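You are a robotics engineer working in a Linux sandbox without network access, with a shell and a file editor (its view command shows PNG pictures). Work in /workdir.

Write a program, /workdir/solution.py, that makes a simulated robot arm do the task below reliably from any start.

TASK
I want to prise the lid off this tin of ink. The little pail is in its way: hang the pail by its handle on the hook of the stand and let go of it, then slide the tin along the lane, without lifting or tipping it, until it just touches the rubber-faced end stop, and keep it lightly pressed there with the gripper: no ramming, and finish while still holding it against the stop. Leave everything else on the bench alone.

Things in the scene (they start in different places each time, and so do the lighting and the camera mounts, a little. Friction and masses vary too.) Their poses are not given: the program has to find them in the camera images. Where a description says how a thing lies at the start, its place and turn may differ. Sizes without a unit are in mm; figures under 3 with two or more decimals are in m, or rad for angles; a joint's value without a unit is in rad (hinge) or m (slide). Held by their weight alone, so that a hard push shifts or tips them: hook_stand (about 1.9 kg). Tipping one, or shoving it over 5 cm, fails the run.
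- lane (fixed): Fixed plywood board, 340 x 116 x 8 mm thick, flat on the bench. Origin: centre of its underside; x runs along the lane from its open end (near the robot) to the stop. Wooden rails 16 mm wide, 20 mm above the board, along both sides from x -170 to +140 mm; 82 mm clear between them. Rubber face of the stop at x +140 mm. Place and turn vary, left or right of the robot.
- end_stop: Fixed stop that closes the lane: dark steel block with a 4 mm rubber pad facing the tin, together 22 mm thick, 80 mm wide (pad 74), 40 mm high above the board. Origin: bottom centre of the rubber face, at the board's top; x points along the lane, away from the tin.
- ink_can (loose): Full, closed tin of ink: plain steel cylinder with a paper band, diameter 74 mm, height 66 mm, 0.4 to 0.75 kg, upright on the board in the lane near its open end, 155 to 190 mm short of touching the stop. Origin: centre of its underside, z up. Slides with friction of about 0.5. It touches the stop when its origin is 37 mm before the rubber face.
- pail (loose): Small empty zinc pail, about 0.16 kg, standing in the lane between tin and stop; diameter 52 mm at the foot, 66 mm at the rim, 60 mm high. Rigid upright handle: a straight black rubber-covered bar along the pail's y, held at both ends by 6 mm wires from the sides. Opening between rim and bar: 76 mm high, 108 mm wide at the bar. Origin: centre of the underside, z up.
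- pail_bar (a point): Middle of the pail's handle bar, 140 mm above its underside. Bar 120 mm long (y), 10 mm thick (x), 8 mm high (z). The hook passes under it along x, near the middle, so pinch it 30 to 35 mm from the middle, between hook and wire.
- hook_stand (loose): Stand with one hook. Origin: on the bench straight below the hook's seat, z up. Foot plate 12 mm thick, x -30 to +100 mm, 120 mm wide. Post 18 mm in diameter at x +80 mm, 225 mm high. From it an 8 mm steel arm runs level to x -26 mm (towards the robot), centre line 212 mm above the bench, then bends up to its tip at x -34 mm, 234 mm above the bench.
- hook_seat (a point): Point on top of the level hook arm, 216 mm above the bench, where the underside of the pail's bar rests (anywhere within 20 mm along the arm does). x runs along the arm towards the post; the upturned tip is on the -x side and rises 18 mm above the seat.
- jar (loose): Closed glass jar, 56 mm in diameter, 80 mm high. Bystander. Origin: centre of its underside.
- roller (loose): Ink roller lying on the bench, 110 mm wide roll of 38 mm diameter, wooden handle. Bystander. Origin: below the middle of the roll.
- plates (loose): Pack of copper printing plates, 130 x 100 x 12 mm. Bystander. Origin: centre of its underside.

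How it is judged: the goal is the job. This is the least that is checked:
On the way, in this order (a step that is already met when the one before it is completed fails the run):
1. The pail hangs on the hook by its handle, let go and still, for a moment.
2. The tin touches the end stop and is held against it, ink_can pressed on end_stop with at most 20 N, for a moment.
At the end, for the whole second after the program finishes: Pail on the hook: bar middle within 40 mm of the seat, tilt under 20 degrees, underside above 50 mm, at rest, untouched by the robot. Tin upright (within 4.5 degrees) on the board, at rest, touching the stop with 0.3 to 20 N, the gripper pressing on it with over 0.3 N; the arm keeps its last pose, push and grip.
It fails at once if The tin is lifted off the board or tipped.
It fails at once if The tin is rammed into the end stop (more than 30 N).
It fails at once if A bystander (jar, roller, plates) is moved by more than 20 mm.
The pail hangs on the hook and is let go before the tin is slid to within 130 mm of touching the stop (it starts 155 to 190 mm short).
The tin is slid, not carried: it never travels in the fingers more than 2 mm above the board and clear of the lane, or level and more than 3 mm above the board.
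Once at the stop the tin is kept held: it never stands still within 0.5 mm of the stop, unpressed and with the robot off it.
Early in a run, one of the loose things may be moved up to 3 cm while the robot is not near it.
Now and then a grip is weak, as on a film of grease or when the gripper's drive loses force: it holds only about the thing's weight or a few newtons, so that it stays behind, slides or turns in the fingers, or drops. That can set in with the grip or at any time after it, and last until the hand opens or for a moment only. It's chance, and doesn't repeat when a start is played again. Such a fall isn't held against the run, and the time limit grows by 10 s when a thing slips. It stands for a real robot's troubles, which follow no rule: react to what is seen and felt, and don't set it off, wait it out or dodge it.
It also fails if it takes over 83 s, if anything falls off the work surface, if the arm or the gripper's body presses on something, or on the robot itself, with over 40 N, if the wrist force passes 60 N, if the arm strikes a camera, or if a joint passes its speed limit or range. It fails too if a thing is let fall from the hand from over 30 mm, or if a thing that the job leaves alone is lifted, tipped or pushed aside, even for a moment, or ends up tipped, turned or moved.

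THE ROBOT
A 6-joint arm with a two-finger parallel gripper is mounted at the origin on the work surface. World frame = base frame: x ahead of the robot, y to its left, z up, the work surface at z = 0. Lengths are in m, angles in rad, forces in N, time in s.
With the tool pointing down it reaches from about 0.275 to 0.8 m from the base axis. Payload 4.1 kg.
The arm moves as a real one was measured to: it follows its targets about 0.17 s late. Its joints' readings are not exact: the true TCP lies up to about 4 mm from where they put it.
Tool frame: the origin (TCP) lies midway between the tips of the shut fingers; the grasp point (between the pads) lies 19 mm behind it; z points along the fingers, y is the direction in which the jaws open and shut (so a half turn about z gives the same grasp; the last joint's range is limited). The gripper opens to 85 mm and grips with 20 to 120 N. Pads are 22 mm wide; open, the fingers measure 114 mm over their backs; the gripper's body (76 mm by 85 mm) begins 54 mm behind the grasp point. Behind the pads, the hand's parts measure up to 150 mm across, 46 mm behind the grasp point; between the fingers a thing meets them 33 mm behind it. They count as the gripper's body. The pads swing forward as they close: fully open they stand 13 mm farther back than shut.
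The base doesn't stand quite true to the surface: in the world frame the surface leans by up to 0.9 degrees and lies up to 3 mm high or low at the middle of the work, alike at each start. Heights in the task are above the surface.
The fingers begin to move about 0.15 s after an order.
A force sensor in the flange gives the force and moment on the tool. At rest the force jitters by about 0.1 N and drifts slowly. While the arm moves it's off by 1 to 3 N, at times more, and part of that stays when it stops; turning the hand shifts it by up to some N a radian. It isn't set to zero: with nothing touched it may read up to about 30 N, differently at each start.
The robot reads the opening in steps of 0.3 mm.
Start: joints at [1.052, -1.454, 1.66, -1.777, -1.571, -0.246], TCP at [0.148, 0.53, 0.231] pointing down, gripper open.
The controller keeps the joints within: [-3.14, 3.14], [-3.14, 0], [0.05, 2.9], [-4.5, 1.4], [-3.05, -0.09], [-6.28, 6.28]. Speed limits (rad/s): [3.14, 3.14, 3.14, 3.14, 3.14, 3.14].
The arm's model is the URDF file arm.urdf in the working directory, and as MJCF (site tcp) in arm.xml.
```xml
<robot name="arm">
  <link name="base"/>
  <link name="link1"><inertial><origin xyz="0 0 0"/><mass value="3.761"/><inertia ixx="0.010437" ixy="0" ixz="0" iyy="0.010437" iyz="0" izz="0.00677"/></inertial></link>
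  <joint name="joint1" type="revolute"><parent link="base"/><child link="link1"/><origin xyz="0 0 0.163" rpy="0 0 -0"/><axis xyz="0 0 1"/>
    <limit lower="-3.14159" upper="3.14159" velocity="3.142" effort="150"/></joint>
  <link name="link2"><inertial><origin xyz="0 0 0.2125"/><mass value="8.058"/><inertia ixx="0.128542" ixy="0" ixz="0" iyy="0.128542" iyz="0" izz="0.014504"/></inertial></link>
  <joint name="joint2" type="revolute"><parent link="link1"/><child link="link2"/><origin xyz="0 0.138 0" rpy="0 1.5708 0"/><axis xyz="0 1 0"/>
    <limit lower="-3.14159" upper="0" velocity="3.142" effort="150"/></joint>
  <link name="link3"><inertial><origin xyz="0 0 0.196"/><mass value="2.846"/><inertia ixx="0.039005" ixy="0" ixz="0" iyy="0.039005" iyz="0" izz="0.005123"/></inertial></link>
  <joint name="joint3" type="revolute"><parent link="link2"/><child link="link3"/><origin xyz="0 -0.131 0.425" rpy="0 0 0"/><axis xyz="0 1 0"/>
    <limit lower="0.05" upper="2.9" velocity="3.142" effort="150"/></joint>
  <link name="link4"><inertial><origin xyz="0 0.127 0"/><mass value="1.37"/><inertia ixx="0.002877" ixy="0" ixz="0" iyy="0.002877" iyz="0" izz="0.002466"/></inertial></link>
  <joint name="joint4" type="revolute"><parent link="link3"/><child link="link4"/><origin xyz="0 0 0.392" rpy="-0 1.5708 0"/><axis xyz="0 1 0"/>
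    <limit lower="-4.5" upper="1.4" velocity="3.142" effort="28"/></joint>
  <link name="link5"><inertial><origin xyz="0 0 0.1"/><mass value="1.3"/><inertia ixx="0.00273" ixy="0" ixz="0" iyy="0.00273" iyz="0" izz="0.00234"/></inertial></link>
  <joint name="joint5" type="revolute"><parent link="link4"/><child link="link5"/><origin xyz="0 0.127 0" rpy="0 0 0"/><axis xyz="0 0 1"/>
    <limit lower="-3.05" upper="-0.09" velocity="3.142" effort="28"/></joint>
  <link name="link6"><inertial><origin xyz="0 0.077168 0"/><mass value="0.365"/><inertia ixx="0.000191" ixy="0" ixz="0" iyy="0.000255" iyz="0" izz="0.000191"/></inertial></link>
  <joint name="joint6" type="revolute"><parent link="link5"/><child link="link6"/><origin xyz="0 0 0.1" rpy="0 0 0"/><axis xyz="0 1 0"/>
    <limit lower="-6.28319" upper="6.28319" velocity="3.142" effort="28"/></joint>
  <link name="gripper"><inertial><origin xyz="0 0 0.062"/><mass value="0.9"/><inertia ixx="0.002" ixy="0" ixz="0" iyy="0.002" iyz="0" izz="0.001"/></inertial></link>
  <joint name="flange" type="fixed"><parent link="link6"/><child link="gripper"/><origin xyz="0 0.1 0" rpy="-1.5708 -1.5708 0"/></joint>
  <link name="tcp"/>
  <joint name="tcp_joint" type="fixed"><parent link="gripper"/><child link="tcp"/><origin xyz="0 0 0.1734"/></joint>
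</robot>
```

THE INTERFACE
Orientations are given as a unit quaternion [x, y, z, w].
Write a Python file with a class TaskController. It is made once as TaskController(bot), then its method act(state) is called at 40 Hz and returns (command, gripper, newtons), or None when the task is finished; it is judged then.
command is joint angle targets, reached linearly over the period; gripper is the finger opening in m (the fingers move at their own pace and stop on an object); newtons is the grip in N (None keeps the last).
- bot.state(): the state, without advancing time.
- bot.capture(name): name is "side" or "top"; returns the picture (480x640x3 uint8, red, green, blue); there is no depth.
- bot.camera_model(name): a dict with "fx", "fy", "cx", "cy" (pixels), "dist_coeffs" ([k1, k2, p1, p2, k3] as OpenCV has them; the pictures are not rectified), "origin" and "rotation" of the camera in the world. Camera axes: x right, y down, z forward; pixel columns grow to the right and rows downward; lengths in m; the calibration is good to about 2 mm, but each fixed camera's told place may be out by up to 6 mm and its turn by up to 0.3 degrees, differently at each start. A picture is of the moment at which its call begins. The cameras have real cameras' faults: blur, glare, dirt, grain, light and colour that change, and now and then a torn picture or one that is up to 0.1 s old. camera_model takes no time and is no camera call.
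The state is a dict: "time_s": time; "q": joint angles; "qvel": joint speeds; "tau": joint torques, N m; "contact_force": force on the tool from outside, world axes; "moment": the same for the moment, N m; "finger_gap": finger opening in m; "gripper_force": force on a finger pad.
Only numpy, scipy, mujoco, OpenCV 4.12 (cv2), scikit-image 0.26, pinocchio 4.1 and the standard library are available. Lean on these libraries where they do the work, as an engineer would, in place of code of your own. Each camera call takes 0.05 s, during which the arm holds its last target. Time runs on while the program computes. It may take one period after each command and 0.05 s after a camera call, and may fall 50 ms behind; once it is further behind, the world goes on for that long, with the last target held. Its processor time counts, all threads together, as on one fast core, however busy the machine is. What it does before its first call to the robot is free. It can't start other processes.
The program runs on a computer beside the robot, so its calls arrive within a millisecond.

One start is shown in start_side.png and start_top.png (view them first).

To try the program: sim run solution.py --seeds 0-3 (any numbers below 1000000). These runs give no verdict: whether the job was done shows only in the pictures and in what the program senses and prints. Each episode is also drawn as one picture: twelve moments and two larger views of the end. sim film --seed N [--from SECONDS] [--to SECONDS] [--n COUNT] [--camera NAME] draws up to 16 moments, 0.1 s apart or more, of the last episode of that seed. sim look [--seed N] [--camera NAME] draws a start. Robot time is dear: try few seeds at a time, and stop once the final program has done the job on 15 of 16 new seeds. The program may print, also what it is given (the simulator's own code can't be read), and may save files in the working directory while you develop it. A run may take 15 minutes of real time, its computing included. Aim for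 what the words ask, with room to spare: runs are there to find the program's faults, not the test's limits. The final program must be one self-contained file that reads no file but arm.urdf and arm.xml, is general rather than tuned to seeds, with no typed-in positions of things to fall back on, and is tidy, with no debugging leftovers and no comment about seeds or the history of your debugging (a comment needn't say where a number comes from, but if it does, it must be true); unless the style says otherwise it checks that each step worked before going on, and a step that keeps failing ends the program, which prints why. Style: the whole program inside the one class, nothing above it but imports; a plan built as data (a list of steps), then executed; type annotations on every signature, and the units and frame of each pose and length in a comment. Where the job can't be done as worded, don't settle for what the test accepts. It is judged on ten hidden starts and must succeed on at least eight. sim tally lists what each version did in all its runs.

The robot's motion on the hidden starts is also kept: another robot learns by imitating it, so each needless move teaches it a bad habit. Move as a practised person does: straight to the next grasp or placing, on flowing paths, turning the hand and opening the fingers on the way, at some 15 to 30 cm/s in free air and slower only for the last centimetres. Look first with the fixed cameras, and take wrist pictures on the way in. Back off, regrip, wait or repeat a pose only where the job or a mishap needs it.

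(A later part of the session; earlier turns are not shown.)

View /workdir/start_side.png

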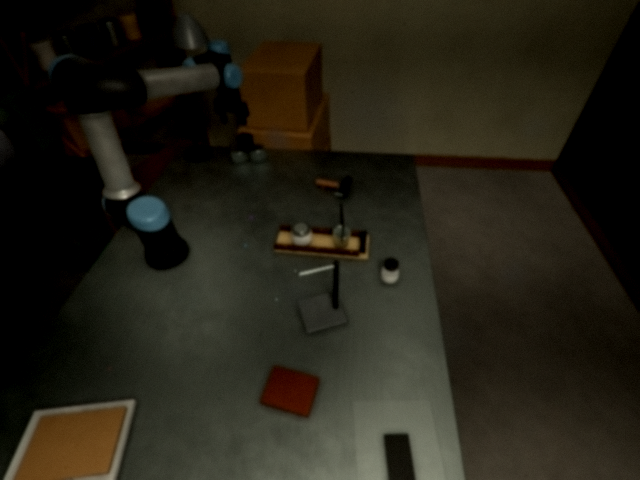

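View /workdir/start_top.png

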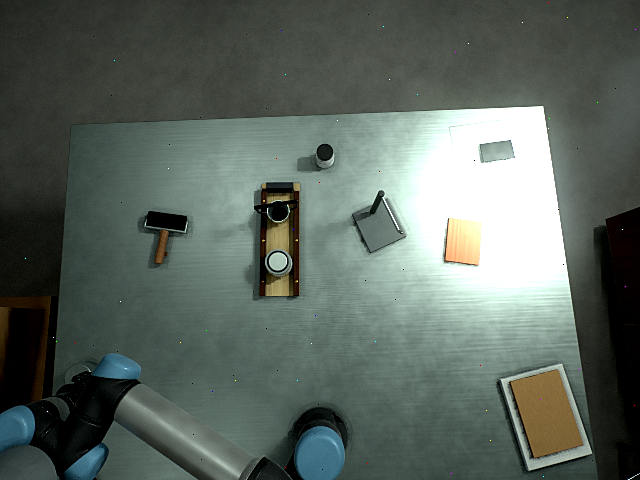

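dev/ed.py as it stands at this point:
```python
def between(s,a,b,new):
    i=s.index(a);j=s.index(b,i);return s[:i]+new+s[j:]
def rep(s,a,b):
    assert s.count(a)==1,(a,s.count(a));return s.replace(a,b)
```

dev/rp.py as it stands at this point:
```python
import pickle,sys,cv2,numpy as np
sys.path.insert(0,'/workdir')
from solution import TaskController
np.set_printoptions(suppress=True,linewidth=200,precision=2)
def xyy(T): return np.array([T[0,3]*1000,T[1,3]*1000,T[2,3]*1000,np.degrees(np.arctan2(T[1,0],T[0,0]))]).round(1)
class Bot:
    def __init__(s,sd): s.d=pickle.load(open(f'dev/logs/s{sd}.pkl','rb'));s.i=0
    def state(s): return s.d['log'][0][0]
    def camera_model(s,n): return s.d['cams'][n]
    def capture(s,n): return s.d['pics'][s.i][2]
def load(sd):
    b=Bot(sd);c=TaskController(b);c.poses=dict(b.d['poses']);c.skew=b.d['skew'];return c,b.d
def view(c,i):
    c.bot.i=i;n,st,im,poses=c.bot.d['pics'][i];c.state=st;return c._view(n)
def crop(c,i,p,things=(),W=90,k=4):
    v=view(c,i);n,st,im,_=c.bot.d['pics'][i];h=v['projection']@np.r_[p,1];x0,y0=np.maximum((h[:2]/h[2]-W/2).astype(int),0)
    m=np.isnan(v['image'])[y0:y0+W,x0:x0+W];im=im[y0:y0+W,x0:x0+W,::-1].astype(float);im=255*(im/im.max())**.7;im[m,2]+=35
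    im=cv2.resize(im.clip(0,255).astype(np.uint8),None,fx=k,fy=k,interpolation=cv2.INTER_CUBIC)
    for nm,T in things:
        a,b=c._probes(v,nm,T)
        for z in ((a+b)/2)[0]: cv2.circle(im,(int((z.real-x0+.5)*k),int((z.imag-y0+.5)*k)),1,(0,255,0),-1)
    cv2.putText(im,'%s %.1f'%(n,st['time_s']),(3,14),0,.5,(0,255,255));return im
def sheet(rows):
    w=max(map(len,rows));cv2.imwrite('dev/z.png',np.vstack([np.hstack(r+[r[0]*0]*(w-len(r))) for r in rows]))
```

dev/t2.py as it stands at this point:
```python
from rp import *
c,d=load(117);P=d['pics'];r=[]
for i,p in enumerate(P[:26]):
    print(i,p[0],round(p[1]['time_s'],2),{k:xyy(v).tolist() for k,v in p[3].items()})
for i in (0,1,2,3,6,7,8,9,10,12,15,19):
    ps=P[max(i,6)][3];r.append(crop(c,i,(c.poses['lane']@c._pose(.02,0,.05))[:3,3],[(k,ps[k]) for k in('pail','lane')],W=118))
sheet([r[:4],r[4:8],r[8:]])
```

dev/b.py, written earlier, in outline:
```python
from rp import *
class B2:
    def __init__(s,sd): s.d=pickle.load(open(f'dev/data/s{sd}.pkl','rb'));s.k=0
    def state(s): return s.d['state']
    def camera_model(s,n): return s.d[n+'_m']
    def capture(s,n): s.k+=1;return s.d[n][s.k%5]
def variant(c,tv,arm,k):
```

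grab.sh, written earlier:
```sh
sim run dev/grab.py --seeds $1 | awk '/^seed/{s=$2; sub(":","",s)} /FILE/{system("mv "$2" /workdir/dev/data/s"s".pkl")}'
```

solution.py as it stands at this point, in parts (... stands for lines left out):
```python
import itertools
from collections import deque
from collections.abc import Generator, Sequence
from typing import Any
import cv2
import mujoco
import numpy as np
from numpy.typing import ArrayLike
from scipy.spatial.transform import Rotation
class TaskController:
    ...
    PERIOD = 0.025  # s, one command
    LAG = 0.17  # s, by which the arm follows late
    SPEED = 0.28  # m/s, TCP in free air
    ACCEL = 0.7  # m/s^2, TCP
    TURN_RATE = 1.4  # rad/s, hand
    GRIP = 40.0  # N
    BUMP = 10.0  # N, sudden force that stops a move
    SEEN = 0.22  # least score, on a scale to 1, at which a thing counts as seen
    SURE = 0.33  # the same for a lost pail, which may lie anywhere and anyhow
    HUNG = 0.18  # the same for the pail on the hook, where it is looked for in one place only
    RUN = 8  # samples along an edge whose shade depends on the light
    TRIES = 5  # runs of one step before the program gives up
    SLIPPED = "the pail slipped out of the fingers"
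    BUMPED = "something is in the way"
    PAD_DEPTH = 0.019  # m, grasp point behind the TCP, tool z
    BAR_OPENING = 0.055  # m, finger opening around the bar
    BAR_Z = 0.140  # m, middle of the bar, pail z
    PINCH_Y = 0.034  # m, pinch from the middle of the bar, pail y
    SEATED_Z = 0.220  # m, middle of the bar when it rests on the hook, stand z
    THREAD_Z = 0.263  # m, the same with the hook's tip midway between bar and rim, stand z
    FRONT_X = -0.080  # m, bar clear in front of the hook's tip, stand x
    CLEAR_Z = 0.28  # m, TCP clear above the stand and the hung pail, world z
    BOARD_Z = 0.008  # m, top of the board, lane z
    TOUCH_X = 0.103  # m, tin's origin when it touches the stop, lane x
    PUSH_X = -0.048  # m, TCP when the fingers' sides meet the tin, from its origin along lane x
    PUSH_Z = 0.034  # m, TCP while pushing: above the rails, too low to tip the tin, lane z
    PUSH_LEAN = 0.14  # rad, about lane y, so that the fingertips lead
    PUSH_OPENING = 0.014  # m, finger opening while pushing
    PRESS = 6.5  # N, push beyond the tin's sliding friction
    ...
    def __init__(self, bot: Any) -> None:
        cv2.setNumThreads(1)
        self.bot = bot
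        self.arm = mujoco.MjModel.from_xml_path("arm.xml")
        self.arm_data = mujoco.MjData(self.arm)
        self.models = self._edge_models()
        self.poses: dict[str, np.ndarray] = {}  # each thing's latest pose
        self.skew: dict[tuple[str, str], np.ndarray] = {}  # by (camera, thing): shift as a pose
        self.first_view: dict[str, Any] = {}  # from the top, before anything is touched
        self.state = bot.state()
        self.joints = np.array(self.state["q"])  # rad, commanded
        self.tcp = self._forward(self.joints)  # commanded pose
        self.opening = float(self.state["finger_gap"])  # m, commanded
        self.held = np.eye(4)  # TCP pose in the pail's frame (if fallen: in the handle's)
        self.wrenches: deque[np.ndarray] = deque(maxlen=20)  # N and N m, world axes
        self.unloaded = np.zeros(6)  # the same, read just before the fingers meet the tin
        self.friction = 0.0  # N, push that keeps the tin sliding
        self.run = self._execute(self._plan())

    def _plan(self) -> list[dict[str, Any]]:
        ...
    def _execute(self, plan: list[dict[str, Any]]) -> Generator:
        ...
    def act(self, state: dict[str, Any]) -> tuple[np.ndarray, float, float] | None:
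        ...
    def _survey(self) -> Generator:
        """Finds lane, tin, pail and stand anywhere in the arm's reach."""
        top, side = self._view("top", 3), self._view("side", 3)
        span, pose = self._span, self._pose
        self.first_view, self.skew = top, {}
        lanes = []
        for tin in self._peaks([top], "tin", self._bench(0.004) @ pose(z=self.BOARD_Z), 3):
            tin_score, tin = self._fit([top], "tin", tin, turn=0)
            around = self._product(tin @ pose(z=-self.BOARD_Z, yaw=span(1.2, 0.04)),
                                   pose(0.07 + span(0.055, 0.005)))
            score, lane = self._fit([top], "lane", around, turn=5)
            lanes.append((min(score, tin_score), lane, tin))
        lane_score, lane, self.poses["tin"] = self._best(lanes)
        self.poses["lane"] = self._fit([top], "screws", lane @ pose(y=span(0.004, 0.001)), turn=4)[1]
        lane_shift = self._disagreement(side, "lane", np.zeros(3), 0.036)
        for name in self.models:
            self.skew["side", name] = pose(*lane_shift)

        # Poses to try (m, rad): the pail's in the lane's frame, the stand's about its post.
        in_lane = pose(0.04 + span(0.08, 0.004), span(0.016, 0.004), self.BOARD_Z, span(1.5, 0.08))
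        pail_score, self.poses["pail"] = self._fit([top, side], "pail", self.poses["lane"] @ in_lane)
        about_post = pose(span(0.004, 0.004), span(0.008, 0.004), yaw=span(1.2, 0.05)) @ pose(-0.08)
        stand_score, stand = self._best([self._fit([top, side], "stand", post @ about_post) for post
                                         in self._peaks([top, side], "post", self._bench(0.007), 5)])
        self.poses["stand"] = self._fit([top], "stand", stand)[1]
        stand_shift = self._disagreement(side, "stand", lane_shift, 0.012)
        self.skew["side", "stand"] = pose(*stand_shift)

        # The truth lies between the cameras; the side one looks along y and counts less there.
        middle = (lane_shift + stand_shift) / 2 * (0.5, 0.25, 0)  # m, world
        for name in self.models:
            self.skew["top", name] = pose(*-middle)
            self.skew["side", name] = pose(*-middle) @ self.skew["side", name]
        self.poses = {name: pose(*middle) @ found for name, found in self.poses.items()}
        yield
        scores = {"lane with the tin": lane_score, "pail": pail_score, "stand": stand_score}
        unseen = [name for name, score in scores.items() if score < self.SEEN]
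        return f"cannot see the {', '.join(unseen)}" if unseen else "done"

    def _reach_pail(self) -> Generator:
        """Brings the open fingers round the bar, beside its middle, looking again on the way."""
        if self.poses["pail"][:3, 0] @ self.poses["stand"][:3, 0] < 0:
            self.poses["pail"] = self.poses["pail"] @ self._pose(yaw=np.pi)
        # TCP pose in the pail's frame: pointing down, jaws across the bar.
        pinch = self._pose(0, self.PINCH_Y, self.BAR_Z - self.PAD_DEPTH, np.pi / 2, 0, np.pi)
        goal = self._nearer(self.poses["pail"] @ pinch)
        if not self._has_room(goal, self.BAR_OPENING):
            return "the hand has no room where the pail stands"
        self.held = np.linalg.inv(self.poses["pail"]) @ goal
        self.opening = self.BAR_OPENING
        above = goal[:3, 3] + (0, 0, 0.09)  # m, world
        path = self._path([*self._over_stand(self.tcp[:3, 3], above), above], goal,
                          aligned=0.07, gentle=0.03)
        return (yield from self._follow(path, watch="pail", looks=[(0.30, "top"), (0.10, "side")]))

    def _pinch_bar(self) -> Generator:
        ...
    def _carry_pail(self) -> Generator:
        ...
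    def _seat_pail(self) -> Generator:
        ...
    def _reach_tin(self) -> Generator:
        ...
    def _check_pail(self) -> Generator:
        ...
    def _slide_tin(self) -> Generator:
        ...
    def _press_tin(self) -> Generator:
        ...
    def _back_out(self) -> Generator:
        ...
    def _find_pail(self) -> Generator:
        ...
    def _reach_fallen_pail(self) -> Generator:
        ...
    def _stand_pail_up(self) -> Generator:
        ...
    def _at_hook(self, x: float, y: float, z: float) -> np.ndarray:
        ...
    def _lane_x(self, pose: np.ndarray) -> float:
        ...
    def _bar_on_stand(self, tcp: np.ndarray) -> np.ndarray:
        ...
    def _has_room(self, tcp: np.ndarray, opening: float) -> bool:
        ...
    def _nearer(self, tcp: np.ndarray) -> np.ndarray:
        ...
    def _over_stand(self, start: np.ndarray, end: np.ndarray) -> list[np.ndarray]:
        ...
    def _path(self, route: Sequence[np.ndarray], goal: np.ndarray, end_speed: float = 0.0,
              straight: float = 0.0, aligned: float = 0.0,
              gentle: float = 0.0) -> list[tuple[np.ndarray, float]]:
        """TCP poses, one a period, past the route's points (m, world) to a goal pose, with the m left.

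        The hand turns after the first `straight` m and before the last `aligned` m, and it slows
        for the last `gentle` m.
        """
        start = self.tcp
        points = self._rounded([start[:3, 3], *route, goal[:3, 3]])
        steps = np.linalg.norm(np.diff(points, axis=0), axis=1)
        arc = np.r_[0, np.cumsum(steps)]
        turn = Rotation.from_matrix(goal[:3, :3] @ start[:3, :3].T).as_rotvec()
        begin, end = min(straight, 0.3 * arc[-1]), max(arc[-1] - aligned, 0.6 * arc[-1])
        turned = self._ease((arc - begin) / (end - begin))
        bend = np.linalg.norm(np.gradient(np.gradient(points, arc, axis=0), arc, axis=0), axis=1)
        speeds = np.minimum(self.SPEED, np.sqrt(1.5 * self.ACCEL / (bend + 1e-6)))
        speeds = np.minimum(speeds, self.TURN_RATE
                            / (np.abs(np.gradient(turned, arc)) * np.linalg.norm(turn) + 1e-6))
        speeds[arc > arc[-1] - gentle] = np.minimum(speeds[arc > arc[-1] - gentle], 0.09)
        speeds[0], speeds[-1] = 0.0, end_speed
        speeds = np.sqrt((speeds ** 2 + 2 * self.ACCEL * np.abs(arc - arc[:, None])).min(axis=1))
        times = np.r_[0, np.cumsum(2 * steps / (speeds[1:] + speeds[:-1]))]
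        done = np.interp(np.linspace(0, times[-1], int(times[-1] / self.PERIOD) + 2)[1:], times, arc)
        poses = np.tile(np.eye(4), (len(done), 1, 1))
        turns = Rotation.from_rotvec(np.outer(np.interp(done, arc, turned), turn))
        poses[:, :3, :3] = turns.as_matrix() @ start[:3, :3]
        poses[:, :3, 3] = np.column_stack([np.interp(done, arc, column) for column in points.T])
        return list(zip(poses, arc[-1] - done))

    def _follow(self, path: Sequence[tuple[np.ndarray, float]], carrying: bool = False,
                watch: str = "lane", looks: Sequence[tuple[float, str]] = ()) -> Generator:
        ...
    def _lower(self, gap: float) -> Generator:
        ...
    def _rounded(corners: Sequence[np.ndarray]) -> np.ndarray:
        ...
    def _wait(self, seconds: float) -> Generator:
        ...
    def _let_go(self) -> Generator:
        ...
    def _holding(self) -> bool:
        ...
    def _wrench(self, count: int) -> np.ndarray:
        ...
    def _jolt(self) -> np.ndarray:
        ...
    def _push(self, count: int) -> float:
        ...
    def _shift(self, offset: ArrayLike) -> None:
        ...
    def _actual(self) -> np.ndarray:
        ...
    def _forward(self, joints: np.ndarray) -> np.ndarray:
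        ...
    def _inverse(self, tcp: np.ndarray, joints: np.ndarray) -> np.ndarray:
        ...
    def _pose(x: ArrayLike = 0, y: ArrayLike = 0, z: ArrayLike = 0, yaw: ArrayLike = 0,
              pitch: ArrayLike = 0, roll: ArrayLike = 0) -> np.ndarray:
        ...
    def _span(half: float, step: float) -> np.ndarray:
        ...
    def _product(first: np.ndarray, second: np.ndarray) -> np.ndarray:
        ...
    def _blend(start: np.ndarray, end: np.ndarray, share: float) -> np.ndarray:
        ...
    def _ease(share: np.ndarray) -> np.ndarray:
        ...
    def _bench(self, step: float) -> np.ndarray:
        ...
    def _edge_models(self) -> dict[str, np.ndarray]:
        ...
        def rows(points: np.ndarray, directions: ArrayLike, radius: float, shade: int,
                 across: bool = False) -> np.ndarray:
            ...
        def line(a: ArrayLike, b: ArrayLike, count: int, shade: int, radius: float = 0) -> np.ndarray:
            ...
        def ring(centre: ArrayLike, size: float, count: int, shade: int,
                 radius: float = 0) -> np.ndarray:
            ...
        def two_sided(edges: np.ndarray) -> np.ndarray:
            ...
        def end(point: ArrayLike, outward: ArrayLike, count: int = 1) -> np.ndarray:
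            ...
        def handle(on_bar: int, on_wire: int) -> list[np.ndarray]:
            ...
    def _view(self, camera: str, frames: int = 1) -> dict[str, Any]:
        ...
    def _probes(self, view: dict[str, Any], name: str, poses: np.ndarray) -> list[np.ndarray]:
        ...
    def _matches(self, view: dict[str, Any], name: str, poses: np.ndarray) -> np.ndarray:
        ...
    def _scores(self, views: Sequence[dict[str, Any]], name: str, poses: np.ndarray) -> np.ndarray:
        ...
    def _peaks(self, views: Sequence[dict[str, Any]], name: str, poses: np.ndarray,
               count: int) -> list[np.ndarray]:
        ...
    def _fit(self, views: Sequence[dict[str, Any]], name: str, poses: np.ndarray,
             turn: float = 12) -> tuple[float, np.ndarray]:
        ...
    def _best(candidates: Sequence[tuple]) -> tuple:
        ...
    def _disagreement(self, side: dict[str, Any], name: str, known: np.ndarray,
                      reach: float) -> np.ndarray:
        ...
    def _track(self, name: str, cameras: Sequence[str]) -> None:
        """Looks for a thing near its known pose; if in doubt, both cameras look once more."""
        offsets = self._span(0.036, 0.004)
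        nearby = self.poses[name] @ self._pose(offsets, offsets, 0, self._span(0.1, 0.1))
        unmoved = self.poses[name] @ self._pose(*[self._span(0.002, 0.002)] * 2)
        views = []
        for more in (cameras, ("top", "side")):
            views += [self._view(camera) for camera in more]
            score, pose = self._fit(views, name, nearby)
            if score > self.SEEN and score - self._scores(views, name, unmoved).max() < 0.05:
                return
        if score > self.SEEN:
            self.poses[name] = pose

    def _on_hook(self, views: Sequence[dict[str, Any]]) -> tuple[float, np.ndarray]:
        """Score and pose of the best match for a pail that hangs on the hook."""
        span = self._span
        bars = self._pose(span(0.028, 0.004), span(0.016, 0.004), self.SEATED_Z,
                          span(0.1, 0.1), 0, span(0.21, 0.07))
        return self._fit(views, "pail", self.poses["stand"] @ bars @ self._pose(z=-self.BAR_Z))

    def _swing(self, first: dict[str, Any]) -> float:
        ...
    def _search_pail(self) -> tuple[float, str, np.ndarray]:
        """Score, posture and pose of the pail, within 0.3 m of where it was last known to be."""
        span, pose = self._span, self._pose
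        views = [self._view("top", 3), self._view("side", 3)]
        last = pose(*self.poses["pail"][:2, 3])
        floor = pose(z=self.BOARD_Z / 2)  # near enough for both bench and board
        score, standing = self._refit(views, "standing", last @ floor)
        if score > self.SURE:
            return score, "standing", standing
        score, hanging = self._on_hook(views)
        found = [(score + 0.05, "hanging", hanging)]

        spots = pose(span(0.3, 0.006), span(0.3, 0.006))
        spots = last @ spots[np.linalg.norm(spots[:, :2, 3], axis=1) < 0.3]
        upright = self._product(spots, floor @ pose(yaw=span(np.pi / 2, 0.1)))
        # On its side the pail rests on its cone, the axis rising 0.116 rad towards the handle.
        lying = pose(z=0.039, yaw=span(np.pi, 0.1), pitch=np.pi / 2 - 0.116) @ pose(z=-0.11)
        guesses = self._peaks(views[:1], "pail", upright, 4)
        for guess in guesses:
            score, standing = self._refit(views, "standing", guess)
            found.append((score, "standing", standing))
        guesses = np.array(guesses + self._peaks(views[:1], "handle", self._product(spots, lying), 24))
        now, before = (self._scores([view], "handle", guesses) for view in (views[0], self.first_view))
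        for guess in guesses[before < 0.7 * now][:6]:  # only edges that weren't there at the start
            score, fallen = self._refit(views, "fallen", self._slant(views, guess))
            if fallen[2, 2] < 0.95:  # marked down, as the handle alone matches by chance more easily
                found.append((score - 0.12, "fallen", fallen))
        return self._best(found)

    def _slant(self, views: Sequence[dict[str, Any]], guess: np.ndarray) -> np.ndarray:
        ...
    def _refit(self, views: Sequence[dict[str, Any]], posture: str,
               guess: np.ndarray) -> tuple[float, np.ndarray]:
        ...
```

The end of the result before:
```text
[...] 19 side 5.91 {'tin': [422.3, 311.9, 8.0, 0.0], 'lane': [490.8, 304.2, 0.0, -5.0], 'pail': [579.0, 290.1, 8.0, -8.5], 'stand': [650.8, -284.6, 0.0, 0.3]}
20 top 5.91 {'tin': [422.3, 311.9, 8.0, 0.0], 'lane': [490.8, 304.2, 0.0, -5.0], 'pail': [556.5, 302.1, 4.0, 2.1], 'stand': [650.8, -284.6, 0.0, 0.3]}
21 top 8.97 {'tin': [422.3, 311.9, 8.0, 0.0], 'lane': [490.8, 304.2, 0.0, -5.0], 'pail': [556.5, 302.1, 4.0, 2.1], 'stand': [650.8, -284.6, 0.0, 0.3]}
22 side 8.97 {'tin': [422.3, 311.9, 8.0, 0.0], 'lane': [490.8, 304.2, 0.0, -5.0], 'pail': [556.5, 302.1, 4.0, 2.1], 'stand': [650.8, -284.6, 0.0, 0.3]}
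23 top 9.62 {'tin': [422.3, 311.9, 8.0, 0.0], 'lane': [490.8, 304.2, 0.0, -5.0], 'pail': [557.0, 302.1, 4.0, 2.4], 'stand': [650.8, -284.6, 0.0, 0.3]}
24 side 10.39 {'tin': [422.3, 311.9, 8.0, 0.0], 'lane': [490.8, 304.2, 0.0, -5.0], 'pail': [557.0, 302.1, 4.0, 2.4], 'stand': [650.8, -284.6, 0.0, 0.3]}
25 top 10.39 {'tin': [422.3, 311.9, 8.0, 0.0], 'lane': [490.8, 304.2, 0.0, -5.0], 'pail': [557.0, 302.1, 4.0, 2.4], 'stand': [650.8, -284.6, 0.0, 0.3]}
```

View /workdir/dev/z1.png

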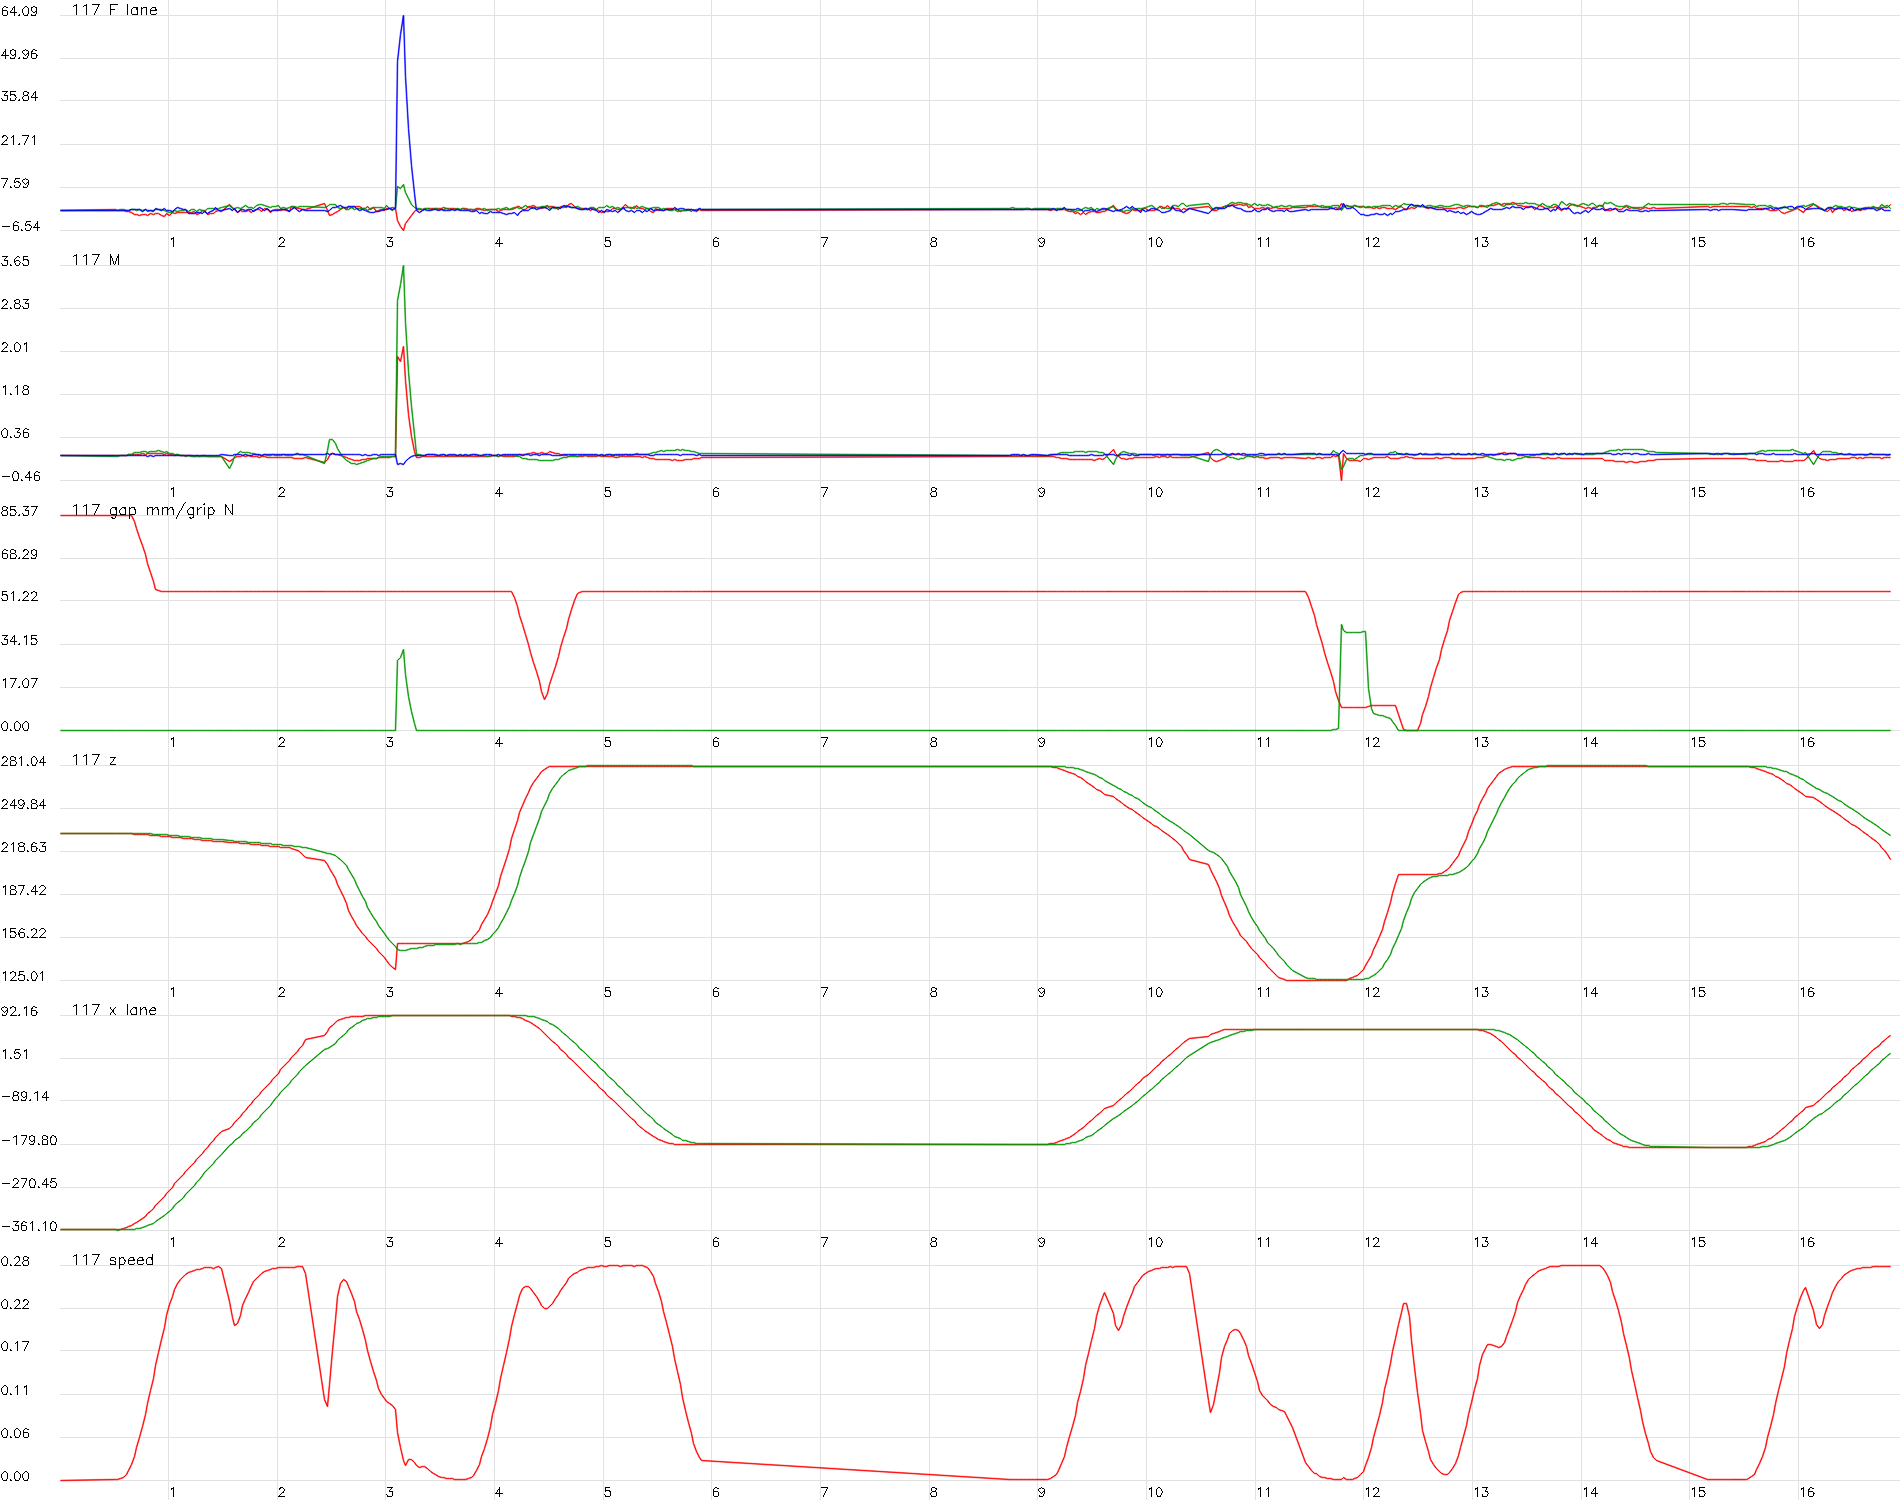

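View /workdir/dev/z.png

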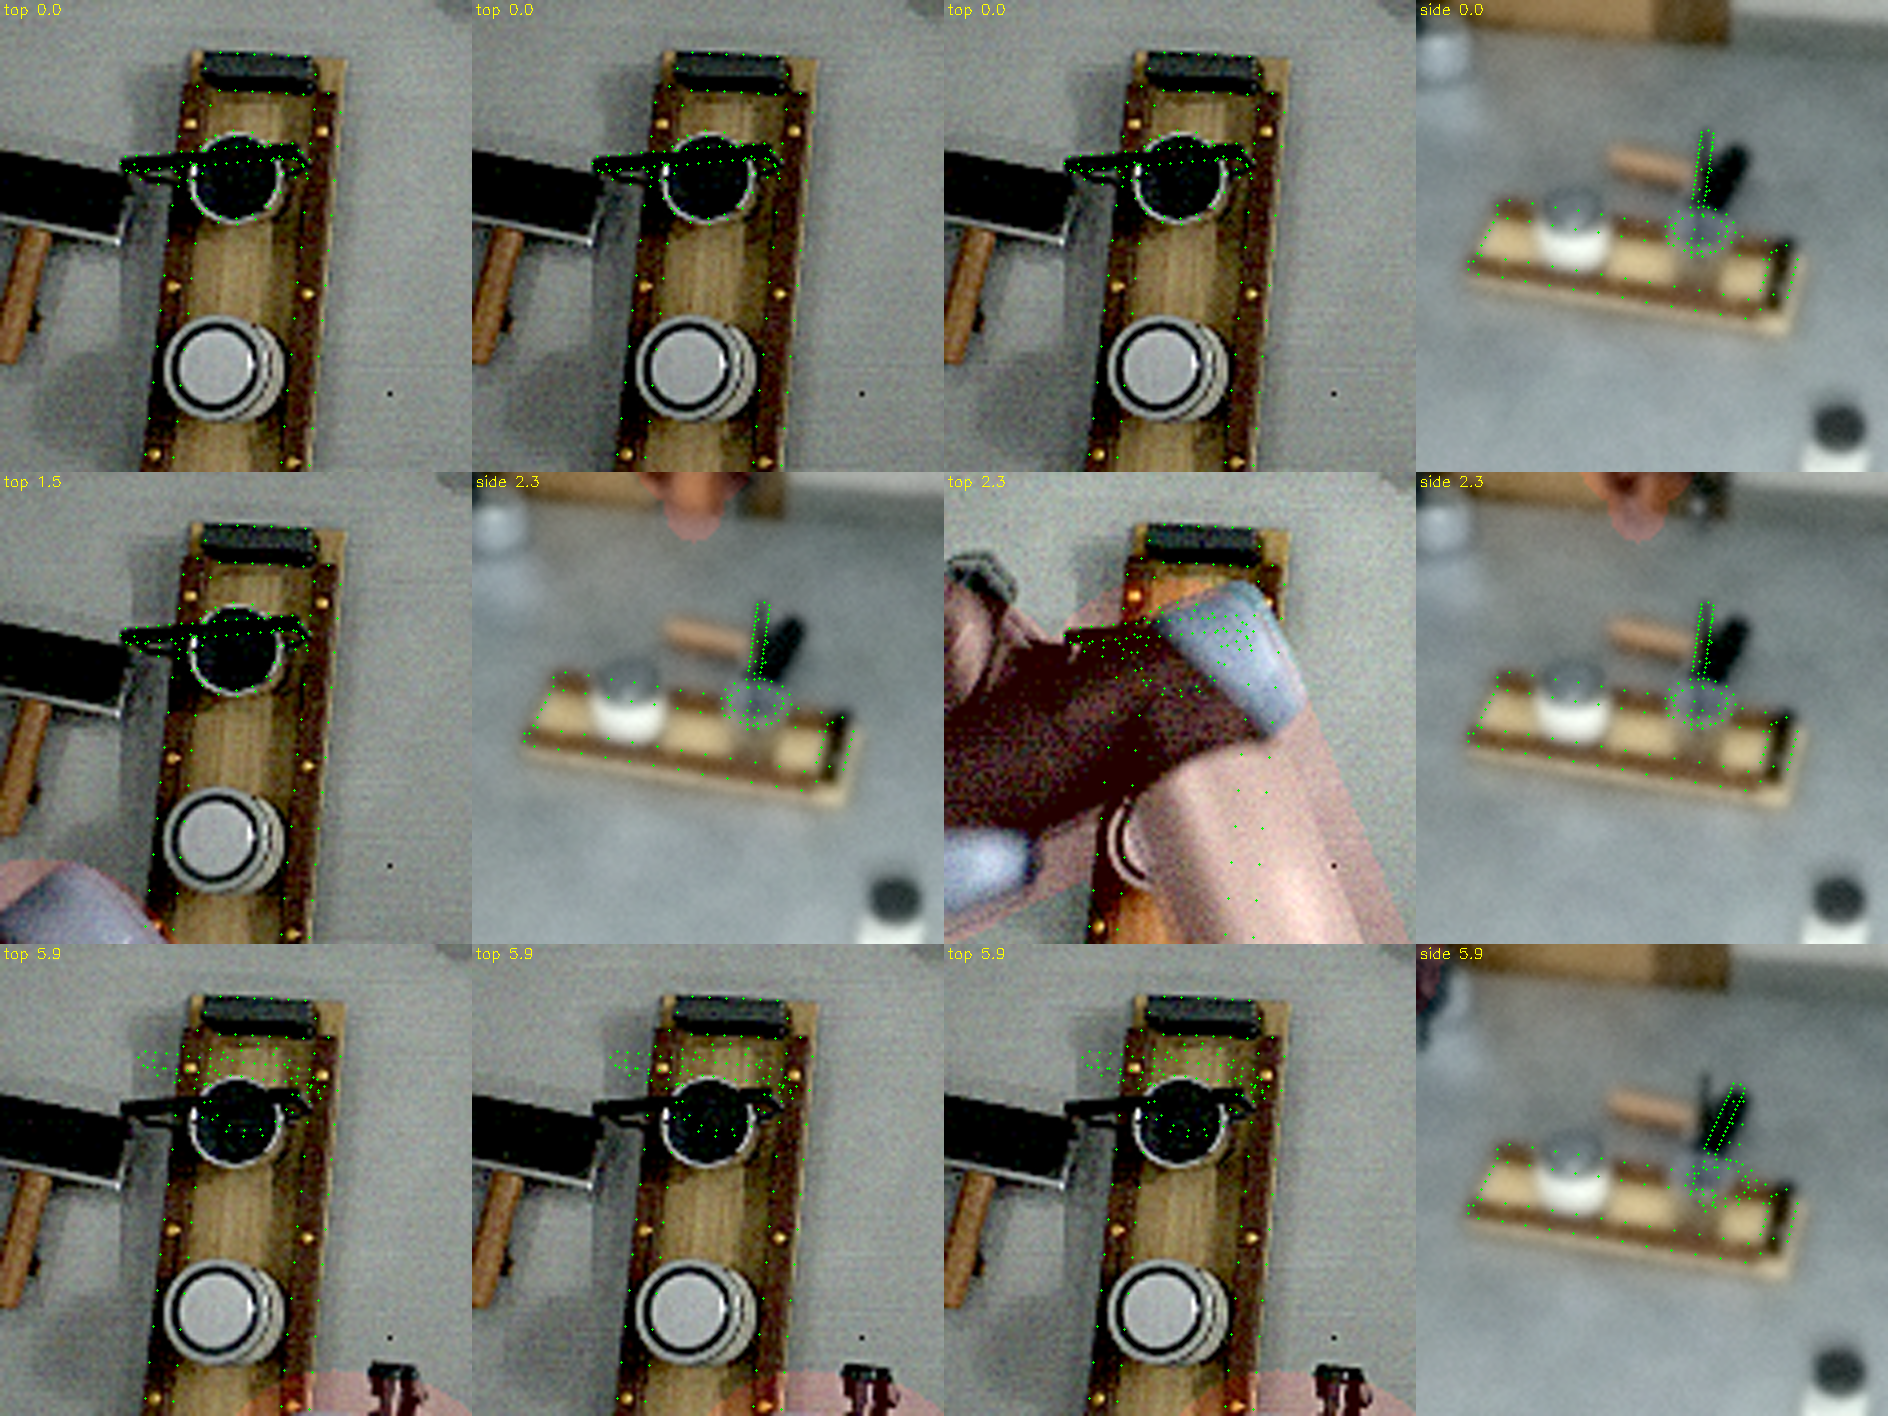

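```bash
cd /workdir; cat > dev/e9.py <<'E'
from ed import *
s=open('solution.py').read()
s=rep(s,'self.first_view: dict[str, Any] = {}  # from the top, before anything is touched','self.first_views: dict[str, dict[str, Any]] = {}  # by camera, before anything has moved')
s=rep(s,'self.first_view, self.skew = top, {}','self.first_views, self.skew = {"top": top, "side": side}, {}')
s=rep(s,'''        now, before = (self._scores([view], "handle", guesses) for view in (views[0], self.first_view))
''','''        now = self._scores(views[:1], "handle", guesses)
        before = self._scores([self.first_views["top"]], "handle", guesses)
''')
s=rep(s,'[(0.30, "top"), (0.10, "side")]','[(0.28, "top")]')
s=rep(s,'aligned=0.07, gentle=0.03','aligned=0.07, gentle=0.04')
s=rep(s,'gentle], 0.09)','gentle], 0.06)')
s=between(s,'        """Looks for a thing near','    def _on_hook','''        """Looks for a thing near its known pose; if in doubt, both cameras look once more.

        A better match elsewhere counts as a move only as far as it wasn't better at the start too.
        """
        offsets = self._span(0.036, 0.004)  # m, thing's x and y
        nearby = self.poses[name] @ self._pose(offsets, offsets, 0, self._span(0.1, 0.1))
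        unmoved = self.poses[name] @ self._pose(*[self._span(0.002, 0.002)] * 2)
        views = []
        for more in (cameras, ("top", "side")):
            views += [self._view(camera) for camera in more]
            score, pose = self._fit(views, name, nearby)
            firsts = [self.first_views[view["camera"]] for view in views]
            lead, old_lead = (self._scores(seen, name, pose)[0] - self._scores(seen, name, unmoved).max()
                              for seen in (views, firsts))
            if score > self.SEEN and lead - max(old_lead, 0) < 0.05:
                return
        if score > self.SEEN:
            self.poses[name] = pose

''')
open('solution.py','w').write(s)
E
python dev/e9.py; cat > dev/t2.py <<'E'
from rp import *
for sd,name,idx,cams in(('x117','pail',[7,8,9],['side']),('x117','stand',[10,11,12,13],['top','side']),(15,'stand',[10,11,12],['side']),(5,'stand',[11,10,11],['side']),('r12','stand',[8,9,10,11],['top','side']),(18,'stand',[8,9,10,11],['top','side']),(11,'stand',[8,9,10,11],['top','side'])):
    c,d=load(sd);c.first_views={'top':view(c,0),'side':view(c,3)};c.poses=dict(d['pics'][idx[0]][3]);o=c.poses[name];q=[view(c,i) for i in idx];c._view=lambda n:q.pop(0)
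    c._track(name,cams);print(sd,name,xyy(c.poses[name])-xyy(o))
E
python dev/t2.py; bash dev/grab.sh 24-47; cat > dev/sv.py <<'E'
from b import *
r=[]
for sd in range(48):
    c=TaskController(B2(sd));g=c._survey();next(g)
    try: next(g)
    except StopIteration as e: out=e.value
    Li=np.linalg.inv(c.poses['lane']);t=xyy(Li@c.poses['tin']);p=xyy(Li@c.poses['pail']);V=list(c.first_views.values())
    sc=np.array([c._scores(V,k,c.poses[k])[0] for k in('lane','pail','stand')])
    if out!='done' or not(-89<t[0]<-50 and abs(t[1])<5 and abs(p[1])<5 and abs(p[3])<30) or sc.min()<.3: print(sd,out,t,p,sc)
    if sd>=24:
        v=V[0];pts=np.concatenate([np.mean(c._probes(v,k,c.poses[k]),0)[0] for k in('pail','stand','tin')]);x0,y0=int((pts.real.min()+pts.real.max())/2-140),int((pts.imag.min()+pts.imag.max())/2-80)
        im=cv2.resize(c.bot.d['top'][1][y0:y0+160,x0:x0+280,::-1],None,fx=1.75,fy=1.75,interpolation=cv2.INTER_CUBIC)
        for z in pts: cv2.circle(im,(int((z.real-x0+.5)*1.75),int((z.imag-y0+.5)*1.75)),1,(0,0,255),-1)
        r.append(im)
sheet([r[i:i+4] for i in range(0,24,4)])
E
OMP_NUM_THREADS=1 python dev/sv.py
```

View /workdir/dev/z.png

```text
x117 pail [0. 0. 0. 0.]
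x117 stand [ -3.5 -26.    0.    0.3]
15 stand [18.5 16.3  0.   0. ]
5 stand [-28.1  -2.9   0.    6.1]
r12 stand [-12.5  12.7   0.   -1.7]
18 stand [ 2.6 33.2  0.  -2.4]
11 stand [-8.  22.9  0.   1. ]
37 done [-82.6   0.8   8.   -7.2] [ 39.4  -0.4   8.  -11.3] [0.51 0.28 0.5 ]
```

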